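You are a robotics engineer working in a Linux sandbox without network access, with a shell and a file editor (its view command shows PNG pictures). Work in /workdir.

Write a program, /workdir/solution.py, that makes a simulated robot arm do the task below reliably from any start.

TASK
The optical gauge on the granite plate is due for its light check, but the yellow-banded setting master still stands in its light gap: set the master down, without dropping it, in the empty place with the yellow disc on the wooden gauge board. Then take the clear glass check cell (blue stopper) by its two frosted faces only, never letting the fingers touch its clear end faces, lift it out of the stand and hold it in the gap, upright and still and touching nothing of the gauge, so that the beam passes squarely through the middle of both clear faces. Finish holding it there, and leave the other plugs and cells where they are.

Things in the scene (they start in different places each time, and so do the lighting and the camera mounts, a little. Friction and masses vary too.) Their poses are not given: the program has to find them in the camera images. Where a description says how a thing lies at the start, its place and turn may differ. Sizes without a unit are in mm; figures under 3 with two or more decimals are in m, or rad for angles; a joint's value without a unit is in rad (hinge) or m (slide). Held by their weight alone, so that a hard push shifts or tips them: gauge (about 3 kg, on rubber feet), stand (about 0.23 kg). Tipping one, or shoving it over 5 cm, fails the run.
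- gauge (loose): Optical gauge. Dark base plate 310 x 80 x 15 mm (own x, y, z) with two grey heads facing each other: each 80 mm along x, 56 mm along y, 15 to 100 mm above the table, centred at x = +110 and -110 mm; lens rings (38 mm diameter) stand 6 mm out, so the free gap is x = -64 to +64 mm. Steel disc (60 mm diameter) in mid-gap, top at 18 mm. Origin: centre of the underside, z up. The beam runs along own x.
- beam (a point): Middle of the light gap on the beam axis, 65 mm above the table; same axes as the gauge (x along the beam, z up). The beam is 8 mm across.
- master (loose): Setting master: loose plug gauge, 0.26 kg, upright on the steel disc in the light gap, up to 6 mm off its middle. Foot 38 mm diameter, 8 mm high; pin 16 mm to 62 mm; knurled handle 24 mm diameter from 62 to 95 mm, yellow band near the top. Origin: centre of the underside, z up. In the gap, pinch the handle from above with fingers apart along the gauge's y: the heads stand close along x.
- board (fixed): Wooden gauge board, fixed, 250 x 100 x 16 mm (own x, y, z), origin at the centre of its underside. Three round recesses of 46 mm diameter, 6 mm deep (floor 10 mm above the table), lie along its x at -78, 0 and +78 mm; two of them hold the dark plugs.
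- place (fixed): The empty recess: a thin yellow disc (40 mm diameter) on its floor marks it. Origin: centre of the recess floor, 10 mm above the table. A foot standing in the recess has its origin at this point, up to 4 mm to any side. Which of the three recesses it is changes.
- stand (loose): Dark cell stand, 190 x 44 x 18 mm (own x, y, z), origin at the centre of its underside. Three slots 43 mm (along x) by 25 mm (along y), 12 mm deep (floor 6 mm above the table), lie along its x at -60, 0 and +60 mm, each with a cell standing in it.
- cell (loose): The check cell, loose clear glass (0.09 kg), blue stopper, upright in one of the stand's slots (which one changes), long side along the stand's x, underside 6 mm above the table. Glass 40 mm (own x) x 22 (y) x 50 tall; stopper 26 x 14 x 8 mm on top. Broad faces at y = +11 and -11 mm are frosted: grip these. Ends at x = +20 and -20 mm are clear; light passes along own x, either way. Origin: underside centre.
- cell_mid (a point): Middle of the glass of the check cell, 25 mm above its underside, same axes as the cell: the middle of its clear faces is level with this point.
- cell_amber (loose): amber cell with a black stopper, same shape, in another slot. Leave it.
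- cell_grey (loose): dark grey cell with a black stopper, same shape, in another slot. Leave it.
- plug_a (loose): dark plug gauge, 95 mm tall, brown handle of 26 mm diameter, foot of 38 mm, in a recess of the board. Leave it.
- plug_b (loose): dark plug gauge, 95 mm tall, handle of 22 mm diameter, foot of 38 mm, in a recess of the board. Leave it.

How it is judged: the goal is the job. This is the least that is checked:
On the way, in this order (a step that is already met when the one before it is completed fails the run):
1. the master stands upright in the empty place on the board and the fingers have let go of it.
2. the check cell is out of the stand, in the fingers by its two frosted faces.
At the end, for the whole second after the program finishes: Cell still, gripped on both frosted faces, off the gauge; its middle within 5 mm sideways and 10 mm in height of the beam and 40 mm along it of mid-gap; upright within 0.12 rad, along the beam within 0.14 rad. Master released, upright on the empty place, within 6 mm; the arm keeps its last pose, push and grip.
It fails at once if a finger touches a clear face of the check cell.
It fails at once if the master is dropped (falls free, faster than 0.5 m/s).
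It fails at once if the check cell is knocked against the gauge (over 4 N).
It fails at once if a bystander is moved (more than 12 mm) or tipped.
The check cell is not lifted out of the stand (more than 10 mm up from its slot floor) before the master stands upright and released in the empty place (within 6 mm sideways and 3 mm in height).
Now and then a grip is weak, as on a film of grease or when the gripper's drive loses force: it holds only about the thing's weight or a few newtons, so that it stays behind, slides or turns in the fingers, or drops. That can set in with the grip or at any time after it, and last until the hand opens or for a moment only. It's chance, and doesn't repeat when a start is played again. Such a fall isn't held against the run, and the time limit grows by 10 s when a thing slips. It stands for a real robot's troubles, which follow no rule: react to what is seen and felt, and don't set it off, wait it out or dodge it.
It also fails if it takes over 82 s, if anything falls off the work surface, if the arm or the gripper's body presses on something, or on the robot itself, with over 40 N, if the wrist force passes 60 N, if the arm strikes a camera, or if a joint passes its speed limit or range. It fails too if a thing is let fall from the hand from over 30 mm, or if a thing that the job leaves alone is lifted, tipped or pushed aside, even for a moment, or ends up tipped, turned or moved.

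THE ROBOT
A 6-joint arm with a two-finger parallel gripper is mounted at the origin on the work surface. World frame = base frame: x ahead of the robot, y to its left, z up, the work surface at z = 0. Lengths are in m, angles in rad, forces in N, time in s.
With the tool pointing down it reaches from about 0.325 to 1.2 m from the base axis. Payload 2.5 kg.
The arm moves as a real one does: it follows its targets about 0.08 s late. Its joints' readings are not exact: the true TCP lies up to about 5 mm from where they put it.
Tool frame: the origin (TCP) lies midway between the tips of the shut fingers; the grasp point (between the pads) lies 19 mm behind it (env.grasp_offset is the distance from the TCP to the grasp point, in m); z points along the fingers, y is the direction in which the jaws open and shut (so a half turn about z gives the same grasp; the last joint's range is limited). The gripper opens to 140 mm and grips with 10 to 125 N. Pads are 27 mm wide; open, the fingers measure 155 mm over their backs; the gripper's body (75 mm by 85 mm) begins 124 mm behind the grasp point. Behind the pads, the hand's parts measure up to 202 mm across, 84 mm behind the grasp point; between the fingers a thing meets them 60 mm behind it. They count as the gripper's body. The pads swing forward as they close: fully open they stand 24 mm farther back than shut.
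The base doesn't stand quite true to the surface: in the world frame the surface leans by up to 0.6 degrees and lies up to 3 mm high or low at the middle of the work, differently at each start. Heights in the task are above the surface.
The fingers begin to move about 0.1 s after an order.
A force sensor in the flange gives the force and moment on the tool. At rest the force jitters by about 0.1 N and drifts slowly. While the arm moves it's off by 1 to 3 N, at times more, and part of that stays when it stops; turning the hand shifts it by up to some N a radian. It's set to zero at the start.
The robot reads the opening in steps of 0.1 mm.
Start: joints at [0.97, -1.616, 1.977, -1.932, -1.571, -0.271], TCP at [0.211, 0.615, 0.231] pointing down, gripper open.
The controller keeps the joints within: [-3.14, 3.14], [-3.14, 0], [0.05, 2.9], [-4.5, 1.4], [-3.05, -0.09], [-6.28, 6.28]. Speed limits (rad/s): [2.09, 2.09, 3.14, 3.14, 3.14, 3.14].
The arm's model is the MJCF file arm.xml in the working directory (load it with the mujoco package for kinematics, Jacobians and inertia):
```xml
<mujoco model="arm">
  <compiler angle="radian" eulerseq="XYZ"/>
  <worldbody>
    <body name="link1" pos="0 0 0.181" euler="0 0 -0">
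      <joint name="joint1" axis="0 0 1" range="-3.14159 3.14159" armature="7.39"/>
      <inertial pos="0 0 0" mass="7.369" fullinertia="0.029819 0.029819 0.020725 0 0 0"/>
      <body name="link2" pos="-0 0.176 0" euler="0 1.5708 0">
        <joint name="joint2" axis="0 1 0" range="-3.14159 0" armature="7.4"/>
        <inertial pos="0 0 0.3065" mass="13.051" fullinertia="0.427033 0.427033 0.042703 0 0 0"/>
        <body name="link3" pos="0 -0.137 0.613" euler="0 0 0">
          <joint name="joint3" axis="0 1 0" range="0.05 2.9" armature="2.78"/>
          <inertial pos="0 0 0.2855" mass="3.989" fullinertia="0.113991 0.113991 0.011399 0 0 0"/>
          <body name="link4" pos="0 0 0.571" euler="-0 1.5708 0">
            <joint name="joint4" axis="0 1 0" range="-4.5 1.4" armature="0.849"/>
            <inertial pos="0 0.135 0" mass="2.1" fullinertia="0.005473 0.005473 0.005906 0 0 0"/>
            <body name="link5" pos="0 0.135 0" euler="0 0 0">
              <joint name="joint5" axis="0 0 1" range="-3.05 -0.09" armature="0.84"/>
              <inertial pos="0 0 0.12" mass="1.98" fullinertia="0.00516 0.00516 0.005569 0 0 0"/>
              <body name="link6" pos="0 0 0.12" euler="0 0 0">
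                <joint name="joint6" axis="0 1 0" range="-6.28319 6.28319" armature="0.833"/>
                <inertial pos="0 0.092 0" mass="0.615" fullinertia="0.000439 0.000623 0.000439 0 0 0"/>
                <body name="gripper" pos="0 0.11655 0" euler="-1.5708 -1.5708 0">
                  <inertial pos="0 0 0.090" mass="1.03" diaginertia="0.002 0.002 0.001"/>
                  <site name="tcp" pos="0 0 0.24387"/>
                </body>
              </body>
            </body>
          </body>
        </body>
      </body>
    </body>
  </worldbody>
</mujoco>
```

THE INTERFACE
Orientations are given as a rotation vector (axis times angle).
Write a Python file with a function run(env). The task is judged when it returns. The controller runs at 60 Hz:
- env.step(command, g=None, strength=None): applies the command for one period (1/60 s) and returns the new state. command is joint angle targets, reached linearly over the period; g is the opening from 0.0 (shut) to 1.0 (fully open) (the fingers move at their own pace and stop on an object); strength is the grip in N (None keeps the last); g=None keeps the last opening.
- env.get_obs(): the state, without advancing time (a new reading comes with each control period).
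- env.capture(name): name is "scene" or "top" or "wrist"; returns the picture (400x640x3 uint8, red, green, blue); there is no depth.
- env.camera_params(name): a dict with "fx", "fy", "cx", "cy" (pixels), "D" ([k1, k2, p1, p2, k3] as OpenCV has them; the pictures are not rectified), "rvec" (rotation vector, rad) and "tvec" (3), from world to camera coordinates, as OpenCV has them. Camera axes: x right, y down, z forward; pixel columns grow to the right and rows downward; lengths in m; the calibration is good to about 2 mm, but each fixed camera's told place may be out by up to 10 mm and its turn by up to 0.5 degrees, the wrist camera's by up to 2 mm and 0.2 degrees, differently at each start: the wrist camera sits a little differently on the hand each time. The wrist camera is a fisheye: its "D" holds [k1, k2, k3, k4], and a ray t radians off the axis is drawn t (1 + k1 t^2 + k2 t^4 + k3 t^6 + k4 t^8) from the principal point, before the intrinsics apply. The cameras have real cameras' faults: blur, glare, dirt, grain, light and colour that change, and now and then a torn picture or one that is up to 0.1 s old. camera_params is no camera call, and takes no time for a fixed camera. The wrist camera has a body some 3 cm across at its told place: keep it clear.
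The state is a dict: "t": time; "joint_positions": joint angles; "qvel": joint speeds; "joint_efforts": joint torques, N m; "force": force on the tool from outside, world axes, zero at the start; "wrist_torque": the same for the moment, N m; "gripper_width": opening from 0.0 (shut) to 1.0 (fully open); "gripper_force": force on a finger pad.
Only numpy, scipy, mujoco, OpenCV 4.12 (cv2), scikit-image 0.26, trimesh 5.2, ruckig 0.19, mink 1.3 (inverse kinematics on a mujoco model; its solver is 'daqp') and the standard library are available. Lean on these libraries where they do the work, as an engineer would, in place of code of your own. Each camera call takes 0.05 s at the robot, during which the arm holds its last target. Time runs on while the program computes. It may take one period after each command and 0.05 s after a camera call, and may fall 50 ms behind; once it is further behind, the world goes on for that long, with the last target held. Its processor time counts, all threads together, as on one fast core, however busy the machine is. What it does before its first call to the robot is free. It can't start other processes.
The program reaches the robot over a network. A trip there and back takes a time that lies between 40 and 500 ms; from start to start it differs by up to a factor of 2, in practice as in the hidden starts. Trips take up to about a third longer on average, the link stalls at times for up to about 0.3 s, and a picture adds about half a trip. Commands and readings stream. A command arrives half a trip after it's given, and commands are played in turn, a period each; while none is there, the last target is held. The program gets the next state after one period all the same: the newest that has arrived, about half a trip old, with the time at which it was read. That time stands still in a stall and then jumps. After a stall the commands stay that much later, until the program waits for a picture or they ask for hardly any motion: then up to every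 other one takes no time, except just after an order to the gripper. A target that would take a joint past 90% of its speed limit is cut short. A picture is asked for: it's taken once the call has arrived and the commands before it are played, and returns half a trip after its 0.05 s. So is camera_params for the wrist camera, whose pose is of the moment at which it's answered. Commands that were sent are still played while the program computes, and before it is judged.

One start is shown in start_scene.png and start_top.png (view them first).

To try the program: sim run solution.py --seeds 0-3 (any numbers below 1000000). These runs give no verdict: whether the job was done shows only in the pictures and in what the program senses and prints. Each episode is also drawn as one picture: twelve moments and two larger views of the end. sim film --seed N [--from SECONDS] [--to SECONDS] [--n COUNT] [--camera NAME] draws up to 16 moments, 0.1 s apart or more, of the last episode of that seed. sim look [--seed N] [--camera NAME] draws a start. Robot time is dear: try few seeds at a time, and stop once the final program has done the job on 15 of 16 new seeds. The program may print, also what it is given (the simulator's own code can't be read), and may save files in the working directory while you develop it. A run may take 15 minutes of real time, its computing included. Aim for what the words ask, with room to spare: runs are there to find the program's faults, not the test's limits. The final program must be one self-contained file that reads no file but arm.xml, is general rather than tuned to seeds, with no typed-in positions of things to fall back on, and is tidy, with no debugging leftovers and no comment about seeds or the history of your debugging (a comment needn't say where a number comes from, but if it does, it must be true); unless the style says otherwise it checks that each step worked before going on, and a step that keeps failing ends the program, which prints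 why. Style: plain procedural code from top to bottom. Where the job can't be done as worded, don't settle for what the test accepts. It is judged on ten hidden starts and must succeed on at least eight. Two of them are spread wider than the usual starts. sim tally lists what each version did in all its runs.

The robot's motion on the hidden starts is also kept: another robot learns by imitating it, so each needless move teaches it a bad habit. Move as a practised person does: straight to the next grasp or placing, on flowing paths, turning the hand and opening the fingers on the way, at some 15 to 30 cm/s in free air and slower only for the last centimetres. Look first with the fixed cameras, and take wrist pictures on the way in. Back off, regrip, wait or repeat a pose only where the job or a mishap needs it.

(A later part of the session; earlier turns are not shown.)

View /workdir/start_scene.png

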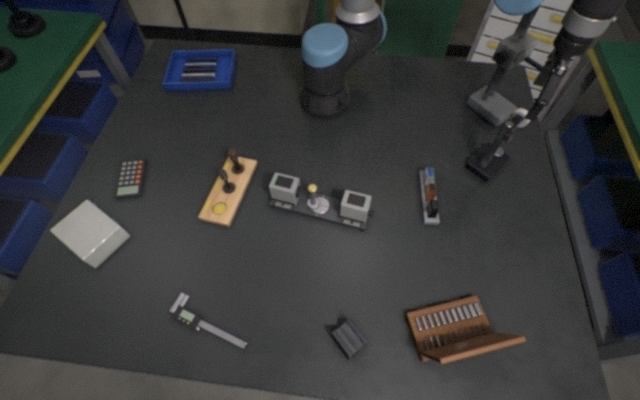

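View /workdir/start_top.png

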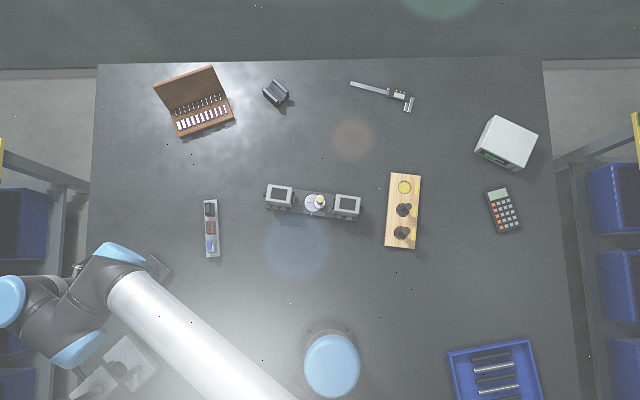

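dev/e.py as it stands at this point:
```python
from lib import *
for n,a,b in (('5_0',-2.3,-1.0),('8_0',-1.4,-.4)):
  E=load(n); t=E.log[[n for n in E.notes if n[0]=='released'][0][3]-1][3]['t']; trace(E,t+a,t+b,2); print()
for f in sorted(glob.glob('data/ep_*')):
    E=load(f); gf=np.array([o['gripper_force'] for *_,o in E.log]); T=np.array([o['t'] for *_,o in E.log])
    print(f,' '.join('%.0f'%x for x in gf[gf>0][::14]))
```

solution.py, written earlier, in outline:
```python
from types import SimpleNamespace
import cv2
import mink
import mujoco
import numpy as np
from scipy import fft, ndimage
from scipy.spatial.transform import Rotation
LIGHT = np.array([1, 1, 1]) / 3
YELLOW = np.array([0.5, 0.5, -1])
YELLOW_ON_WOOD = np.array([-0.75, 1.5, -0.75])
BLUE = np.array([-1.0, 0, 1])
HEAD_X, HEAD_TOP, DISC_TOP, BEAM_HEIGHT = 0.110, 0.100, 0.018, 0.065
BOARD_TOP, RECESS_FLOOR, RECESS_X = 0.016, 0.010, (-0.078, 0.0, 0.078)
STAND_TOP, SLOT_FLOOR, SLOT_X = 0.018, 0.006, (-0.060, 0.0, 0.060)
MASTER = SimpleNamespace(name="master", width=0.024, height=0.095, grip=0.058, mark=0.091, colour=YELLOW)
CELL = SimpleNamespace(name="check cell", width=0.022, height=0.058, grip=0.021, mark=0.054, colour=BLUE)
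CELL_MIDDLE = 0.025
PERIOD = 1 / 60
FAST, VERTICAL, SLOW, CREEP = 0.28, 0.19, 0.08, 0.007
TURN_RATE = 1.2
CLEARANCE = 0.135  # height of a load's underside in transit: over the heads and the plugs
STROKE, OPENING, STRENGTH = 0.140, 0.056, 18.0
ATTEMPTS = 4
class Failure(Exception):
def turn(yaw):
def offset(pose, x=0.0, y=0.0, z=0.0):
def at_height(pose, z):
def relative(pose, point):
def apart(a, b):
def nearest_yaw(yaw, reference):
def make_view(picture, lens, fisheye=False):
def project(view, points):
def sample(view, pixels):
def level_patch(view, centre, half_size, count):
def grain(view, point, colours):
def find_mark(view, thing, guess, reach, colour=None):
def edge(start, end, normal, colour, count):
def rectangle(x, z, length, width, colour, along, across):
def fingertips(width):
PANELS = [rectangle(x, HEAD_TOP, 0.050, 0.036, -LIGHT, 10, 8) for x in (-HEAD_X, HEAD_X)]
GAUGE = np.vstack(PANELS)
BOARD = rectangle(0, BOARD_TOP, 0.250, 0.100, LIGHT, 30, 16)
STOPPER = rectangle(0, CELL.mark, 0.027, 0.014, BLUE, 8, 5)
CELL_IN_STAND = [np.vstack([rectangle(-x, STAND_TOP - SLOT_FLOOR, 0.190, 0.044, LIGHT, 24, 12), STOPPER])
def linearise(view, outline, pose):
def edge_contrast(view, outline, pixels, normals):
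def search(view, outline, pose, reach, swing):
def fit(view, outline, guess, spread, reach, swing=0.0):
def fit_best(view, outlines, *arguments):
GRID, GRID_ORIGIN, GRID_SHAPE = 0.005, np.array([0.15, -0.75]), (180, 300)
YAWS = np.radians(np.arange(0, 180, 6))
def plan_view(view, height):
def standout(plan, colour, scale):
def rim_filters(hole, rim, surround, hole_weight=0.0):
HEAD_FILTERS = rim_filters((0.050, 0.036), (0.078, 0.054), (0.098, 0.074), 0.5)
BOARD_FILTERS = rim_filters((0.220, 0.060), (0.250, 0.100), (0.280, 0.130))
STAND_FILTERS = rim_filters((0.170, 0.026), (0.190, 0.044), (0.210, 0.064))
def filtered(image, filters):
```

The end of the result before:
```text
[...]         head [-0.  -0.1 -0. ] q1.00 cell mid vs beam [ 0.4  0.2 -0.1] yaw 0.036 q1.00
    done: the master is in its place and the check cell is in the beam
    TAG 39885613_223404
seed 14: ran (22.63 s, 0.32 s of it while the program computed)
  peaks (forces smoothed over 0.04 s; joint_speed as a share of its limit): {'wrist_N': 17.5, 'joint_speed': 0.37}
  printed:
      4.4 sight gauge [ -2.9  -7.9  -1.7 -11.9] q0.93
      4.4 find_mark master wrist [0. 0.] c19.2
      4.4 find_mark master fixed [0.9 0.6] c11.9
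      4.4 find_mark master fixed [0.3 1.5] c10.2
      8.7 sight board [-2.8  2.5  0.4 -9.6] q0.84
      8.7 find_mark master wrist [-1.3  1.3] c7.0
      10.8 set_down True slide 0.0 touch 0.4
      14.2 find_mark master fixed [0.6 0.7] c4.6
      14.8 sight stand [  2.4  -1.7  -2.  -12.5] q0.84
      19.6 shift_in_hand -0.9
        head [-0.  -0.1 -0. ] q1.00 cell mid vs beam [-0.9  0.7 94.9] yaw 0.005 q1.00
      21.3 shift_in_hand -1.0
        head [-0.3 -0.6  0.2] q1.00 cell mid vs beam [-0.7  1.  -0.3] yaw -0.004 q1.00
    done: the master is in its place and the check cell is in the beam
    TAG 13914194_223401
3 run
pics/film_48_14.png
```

```bash
cd /workdir; cat > dev/lib2.py <<'E'
import pickle,glob,time,sys,os
os.chdir('/workdir'); sys.path.insert(0,'/workdir')
from solution import *
np.set_printoptions(precision=1,suppress=True,linewidth=200)
def load(n): return SimpleNamespace(**pickle.load(open(n if '/' in n else 'data/ep_%s.pkl'%n,'rb')))
def trace(E,t0,t1,k=2):
    for q,g,s,o in E.log[::k]:
        if t0<=o['t']<=t1: print('%.2f'%o['t'],1e3*tool_frame(o)[0],'cz %.1f'%(1e3*tool_frame({'joint_positions':q})[0][2]),g and round(g*140),'gap %.1f gf %.1f'%(o['gripper_width']*140,o['gripper_force']),o['force'])
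def views(E):
    p,a=tool_frame({'joint_positions':E.q0}); w=E.params['wrist']; ca=Rotation.from_rotvec(w['rvec']).as_matrix().T
    ma=a.T@ca; m=a.T@(-ca@w['tvec']-p); out=[]
    for n,im,o,i in E.pics:
        v=make_view(im,E.params[n],n=='wrist'); p,a=tool_frame(o)
        if n=='wrist': v.centre,v.axes=p+a@m,a@ma
        v.tool=np.append(p,np.arctan2(a[1,0],a[0,0])); v.gap=o['gripper_width']*.14; v.name=n; v.t=o['t']; v.raw=im; out.append(v)
    return out
E
cat > dev/e.py <<'E'
from lib2 import *
trace(load('0_1'),9.2,10.0,3);print(); trace(load('13_0'),16,19,3)
for f in sorted(glob.glob('data/ep_*')):
    E=load(f); V=views(E); sc=survey(V[:2])
    for v in V[2:]:
        if v.fisheye: continue
        v.centre=V[v.name=='scene'].centre; b,q=fit(v,BOARD,sc.board,[.01,.01,1e-4,.02],.01); pl=place_of(sc,b); s=''
        for col in (YELLOW_ON_WOOD,YELLOW):
            p,c=find_mark(v,MASTER,pl,.006,col); 
            fp=[find_mark(v,MASTER,offset(pl,.011*np.cos(a),.011*np.sin(a)),.006,col)[1] for a in np.arange(8)*np.pi/4]
            s+=' | %s c%.1f fp %.1f'%(1e3*relative(pl,p)[:2],c,max(fp))
        print(f,v.name,'q%.2f'%q,s)
E
python dev/e.py
```

```text
9.21 [ 399.8 -221.1   81.1] cz 72.8 None gap 23.1 gf 17.6 [-1.1 -0.8 -4. ]
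9.27 [ 399.7 -221.1   77.2] cz 72.2 None gap 23.1 gf 17.6 [ 0.2  0.2 -2.9]
9.31 [ 399.7 -221.1   75.3] cz 71.8 None gap 23.1 gf 17.6 [-0.3 -0.4 -3.3]
9.36 [ 399.8 -221.1   73.7] cz 71.5 None gap 23.1 gf 17.6 [ 0.2  0.7 -3.1]
9.41 [ 399.8 -221.1   72.8] cz 71.1 None gap 23.1 gf 17.6 [-0.5  0.2 -2.5]
9.45 [ 399.8 -221.2   72.2] cz 70.8 None gap 23.1 gf 17.6 [-0.4  0.2 -2.7]
9.45 [ 399.8 -221.2   72.2] cz 70.8 None gap 23.1 gf 17.6 [-0.4  0.2 -2.7]
9.57 [ 400.  -221.4   71.4] cz 70.5 None gap 23.1 gf 17.9 [-0.4 -0.1  1.9]
9.60 [ 400.  -221.5   71.3] cz 71.1 56 gap 23.1 gf 18.0 [-0.5 -0.1  2. ]
9.67 [ 400.1 -221.5   71.1] cz 71.4 56 gap 23.1 gf 18.1 [-1.1 -0.3  1.9]
9.72 [ 400.1 -221.5   70.9] cz 71.4 56 gap 23.1 gf 18.2 [-1.1 -0.1  1.8]
9.76 [ 400.1 -221.5   70.7] cz 71.4 56 gap 23.1 gf 18.2 [-0.5 -0.4  1.4]
9.79 [ 400.  -221.4   70.8] cz 71.4 56 gap 23.1 gf 17.9 [-0.9  0.  -1.8]
9.85 [ 400.  -221.4   71.3] cz 71.4 56 gap 32.9 gf 0.0 [-0.1 -0.1  0.6]
9.92 [ 400.1 -221.5   71.5] cz 71.5 None gap 49.6 gf 0.0 [-0.3 -0.   0.3]
9.96 [ 400.  -221.4   71.5] cz 71.7 None gap 55.6 gf 0.0 [-0.2 -0.2  0.3]

16.04 [591.3 384.7  39.4] cz 28.5 None gap 56.0 gf 0.0 [2.4 1.6 0.5]
16.09 [591.2 384.7  35.1] cz 28.0 None gap 56.0 gf 0.0 [ 1.7  1.6 -0.4]
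16.14 [591.2 384.7  32. ] cz 27.8 None gap 56.0 gf 0.0 [ 2.4  1.2 -0.5]
16.18 [591.2 384.7  30.2] cz 27.8 None gap 56.0 gf 0.0 [ 1.8  1.8 -0.4]
16.23 [591.3 384.7  29.1] cz 27.8 27 gap 56.0 gf 0.0 [ 1.6  1.6 -0.7]
16.29 [591.3 384.7  28.1] cz 27.8 27 gap 56.0 gf 0.0 [ 1.2  1.8 -0.2]
16.33 [591.4 384.7  27.8] cz 27.8 27 gap 56.0 gf 0.0 [ 1.7  1.7 -0.1]
16.38 [591.4 384.8  27.8] cz 27.8 24 gap 56.0 gf 0.0 [1.5 1.7 0.2]
16.44 [591.4 384.8  27.8] cz 27.8 21 gap 56.0 gf 0.0 [1.6 1.7 0.3]
16.48 [591.5 384.8  27.8] cz 27.8 18 gap 53.7 gf 0.0 [1.4 1.8 0. ]
16.54 [591.5 384.8  27.8] cz 27.8 0.0 gap 39.9 gf 0.0 [1.6 1.8 0.1]
16.57 [591.5 384.8  27.8] cz 27.8 0.0 gap 31.6 gf 0.0 [1.7 1.8 0.2]
16.63 [591.5 384.8  27.8] cz 27.8 0.0 gap 25.5 gf 0.0 [1.7 1.8 0.1]
16.65 [591.5 384.8  27.8] cz 27.8 0.0 gap 24.5 gf 0.0 [1.7 1.7 0.2]
16.73 [591.6 384.8  27.9] cz 27.8 0.0 gap 21.3 gf 17.6 [ 2.1  1.8 -0.2]
16.77 [591.6 384.8  27.9] cz 27.8 0.0 gap 21.3 gf 17.8 [1.8 1.8 1.5]
16.84 [591.6 384.8  27.9] cz 27.8 None gap 21.3 gf 17.8 [1.7 1.7 1.1]
16.89 [591.6 384.8  27.9] cz 27.9 None gap 21.3 gf 17.8 [1.9 2.1 1. ]
16.94 [591.6 384.8  27.9] cz 28.3 None gap 21.3 gf 17.8 [1.9 2.  1.1]
16.99 [591.5 384.8  27.9] cz 29.0 None gap 21.8 gf 4.1 [2.1 1.9 0.3]
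17.02 [591.5 384.8  27.9] cz 29.6 None gap 21.8 gf 3.3 [2.1 1.6 0.3]
17.09 [591.5 384.8  27.9] cz 29.8 None gap 21.9 gf 2.9 [ 1.9  1.9 -0.3]
17.13 [591.5 384.8  28. ] cz 29.8 None gap 21.9 gf 2.9 [ 1.8  1.8 -0.5]
17.19 [591.4 384.8  28.4] cz 29.7 None gap 21.9 gf 2.9 [ 1.4  2.  -0.4]
17.23 [591.4 384.8  28.9] cz 29.6 None gap 21.9 gf 2.9 [1.5 2.  0.1]
17.29 [591.5 384.8  29.5] cz 29.4 None gap 21.9 gf 2.8 [1.6 2.1 0.1]
17.34 [591.5 384.8  29.7] cz 29.1 None gap 21.9 gf 2.8 [ 2.   2.2 -0.3]
17.38 [591.5 384.8  29.8] cz 28.8 None gap 21.9 gf 2.8 [ 1.6  2.2 -0.1]
17.43 [591.5 384.8  29.7] cz 28.4 None gap 21.9 gf 2.8 [1.5 2.  0.4]
17.49 [591.5 384.8  29.5] cz 28.2 None gap 21.9 gf 2.9 [1.6 2.2 0.4]
17.52 [591.5 384.8  29.4] cz 28.0 None gap 21.9 gf 2.9 [1.4 2.1 0.6]
17.57 [591.5 384.8  29.2] cz 27.9 None gap 21.9 gf 2.9 [1.6 2.  0.6]
17.63 [591.5 384.8  28.8] cz 27.8 None gap 21.9 gf 2.9 [1.5 1.7 0.7]
17.65 [591.5 384.8  28.7] cz 27.8 56 gap 21.9 gf 2.9 [1.4 1.9 0.8]
17.74 [591.5 384.8  28.2] cz 27.8 56 gap 21.9 gf 3.0 [1.9 1.4 0.3]
17.79 [591.5 384.8  28. ] cz 27.8 56 gap 21.9 gf 3.0 [1.6 1.4 0.2]
17.84 [591.5 384.8  27.9] cz 27.8 56 gap 21.9 gf 3.0 [1.2 1.5 0.3]
17.88 [591.5 384.8  27.9] cz 27.8 56 gap 21.9 gf 3.0 [1.4 1.6 0.4]
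17.93 [591.5 384.8  27.8] cz 27.8 56 gap 21.9 gf 3.0 [1.4 1.5 0.4]
17.98 [591.5 384.8  27.8] cz 27.8 56 gap 29.8 gf 0.0 [1.2 1.7 0.2]
18.04 [591.5 384.8  27.8] cz 27.8 27 gap 44.3 gf 0.0 [1.5 1.7 0.4]
18.06 [591.5 384.8  27.8] cz 27.8 27 gap 48.3 gf 0.0 [1.6 1.7 0.4]
18.06 [591.5 384.8  27.8] cz 27.8 27 gap 48.3 gf 0.0 [1.6 1.7 0.4]
18.06 [591.5 384.8  27.8] cz 27.8 24 gap 48.3 gf 0.0 [1.6 1.7 0.4]
18.24 [591.5 384.8  27.8] cz 27.8 21 gap 56.0 gf 0.0 [1.6 1.6 0.4]
18.27 [591.5 384.8  27.8] cz 27.8 18 gap 56.0 gf 0.0 [1.3 1.8 0.2]
18.32 [591.5 384.8  27.8] cz 27.8 0.0 gap 56.0 gf 0.0 [1.3 1.8 0.3]
18.38 [591.5 384.8  27.8] cz 27.8 0.0 gap 53.7 gf 0.0 [1.5 1.9 0.1]
18.43 [591.5 384.8  27.8] cz 27.8 0.0 gap 41.9 gf 0.0 [1.5 1.6 0.1]
18.48 [591.5 384.8  27.8] cz 27.8 0.0 gap 29.6 gf 0.0 [1.4 1.6 0.1]
18.54 [591.5 384.8  27.8] cz 27.8 0.0 gap 24.8 gf 0.0 [1.4 1.6 0. ]
18.57 [591.5 384.8  27.8] cz 27.8 0.0 gap 22.8 gf 0.0 [1.2 1.7 0.2]
18.64 [591.6 384.8  27.9] cz 27.8 0.0 gap 21.3 gf 17.8 [1.9 1.9 1.2]
18.69 [591.6 384.8  27.9] cz 27.8 None gap 21.3 gf 17.8 [1.7 1.6 1.2]
18.74 [591.6 384.8  27.9] cz 27.9 None gap 21.3 gf 17.8 [1.6 1.7 1.2]
18.79 [591.6 384.8  27.9] cz 28.2 None gap 21.3 gf 17.8 [1.7 1.5 1.1]
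18.82 [591.6 384.8  27.9] cz 28.8 None gap 21.3 gf 17.8 [1.5 1.8 1. ]
18.86 [591.6 384.8  27.9] cz 30.1 None gap 21.3 gf 17.8 [1.5 1.6 1.2]
18.94 [591.6 384.8  27.9] cz 32.3 None gap 21.3 gf 17.8 [1.7 1.7 1.2]
18.99 [591.6 384.8  27.9] cz 35.8 None gap 21.3 gf 17.8 [1.7 1.8 0.8]
data/ep_0_0.pkl scene q0.69  | [0. 0.] c0.0 fp 3.5 | [0. 0.] c0.0 fp 4.8
data/ep_0_1.pkl top q1.00  | [0.4 0.1] c12.6 fp 0.0 | [0.7 0.6] c12.6 fp 0.0
data/ep_10_0.pkl scene q0.87  | [-1.5  3. ] c2.6 fp 0.0 | [-2.7  3.1] c3.7 fp 0.0
data/ep_11_0.pkl scene q0.82  | [-0.9  1.8] c2.3 fp 0.0 | [-3.2  2.4] c4.2 fp 0.0
data/ep_12_0.pkl top q1.00  | [0.6 0.9] c3.0 fp 0.0 | [0.9 1.4] c3.0 fp 0.0
data/ep_13_0.pkl top q1.00  | [ 0.5 -0.3] c2.2 fp 0.0 | [0.3 0.5] c3.2 fp 0.0
data/ep_14_0.pkl top q1.00  | [0.6 0.7] c4.6 fp 0.0 | [0.6 0.7] c5.9 fp 0.0
data/ep_1_0.pkl scene q0.88  | [-2.   1.8] c3.3 fp 0.0 | [-3.3  1.7] c5.3 fp 0.0
data/ep_1_0.pkl top q1.00  | [-3.7 -2.7] c7.3 fp 0.0 | [-3.6 -2.3] c7.8 fp 0.0
data/ep_1_0.pkl scene q0.86  | [-3.4  1.3] c3.1 fp 0.0 | [-4.   1.9] c5.3 fp 0.0
data/ep_1_0.pkl top q1.00  | [-3.7 -2.7] c7.6 fp 0.0 | [-3.4 -2. ] c8.0 fp 0.0
data/ep_2_0.pkl scene q0.82  | [-0.5  0.3] c3.8 fp 0.0 | [-2.7  1. ] c5.1 fp 0.0
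data/ep_2_0.pkl top q1.00  | [ 0.5 -1.9] c2.4 fp 0.0 | [ 0.3 -1.2] c3.3 fp 0.0
data/ep_2_0.pkl scene q0.81  | [ 0.4 -1.6] c2.3 fp 0.0 | [-2.  -0.1] c3.0 fp 0.0
data/ep_2_0.pkl top q1.00  | [ 0.6 -2.3] c2.3 fp 0.0 | [ 1.2 -1.4] c2.6 fp 0.0
data/ep_3_0.pkl scene q0.68  | [-3.8  4.2] c5.5 fp 5.6 | [0. 0.] c0.0 fp 7.4
data/ep_3_0.pkl top q1.00  | [-2.9 -1.1] c5.9 fp 0.0 | [-2.9 -1.1] c8.1 fp 0.0
data/ep_3_0.pkl scene q0.67  | [-3.4  4.6] c5.7 fp 5.7 | [0. 0.] c0.0 fp 7.5
data/ep_3_0.pkl top q1.00  | [-3.3 -1. ] c5.5 fp 0.0 | [-2.8 -0.7] c7.6 fp 0.0
data/ep_4_0.pkl scene q0.73  | [-3.5  4. ] c3.0 fp 3.0 | [-4.6  3.4] c4.8 fp 5.0
data/ep_5_0.pkl scene q0.85  | [-1.2  0.2] c2.0 fp 0.0 | [-2.7  2.1] c2.1 fp 0.0
data/ep_6_0.pkl scene q0.88  | [-1.9  4.7] c3.6 fp 0.0 | [-2.   5.5] c7.8 fp 8.0
data/ep_7_0.pkl scene q0.81  | [-0.9  0.7] c1.9 fp 0.0 | [-0.3  1.6] c4.7 fp 0.0
data/ep_8_0.pkl scene q0.83  | [-3.5  3. ] c2.2 fp 0.0 | [0. 0.] c0.0 fp 0.4
data/ep_9_0.pkl scene q0.86  | [-0.8  5. ] c4.4 fp 4.4 | [-1.   3.8] c10.3 fp 0.0
```

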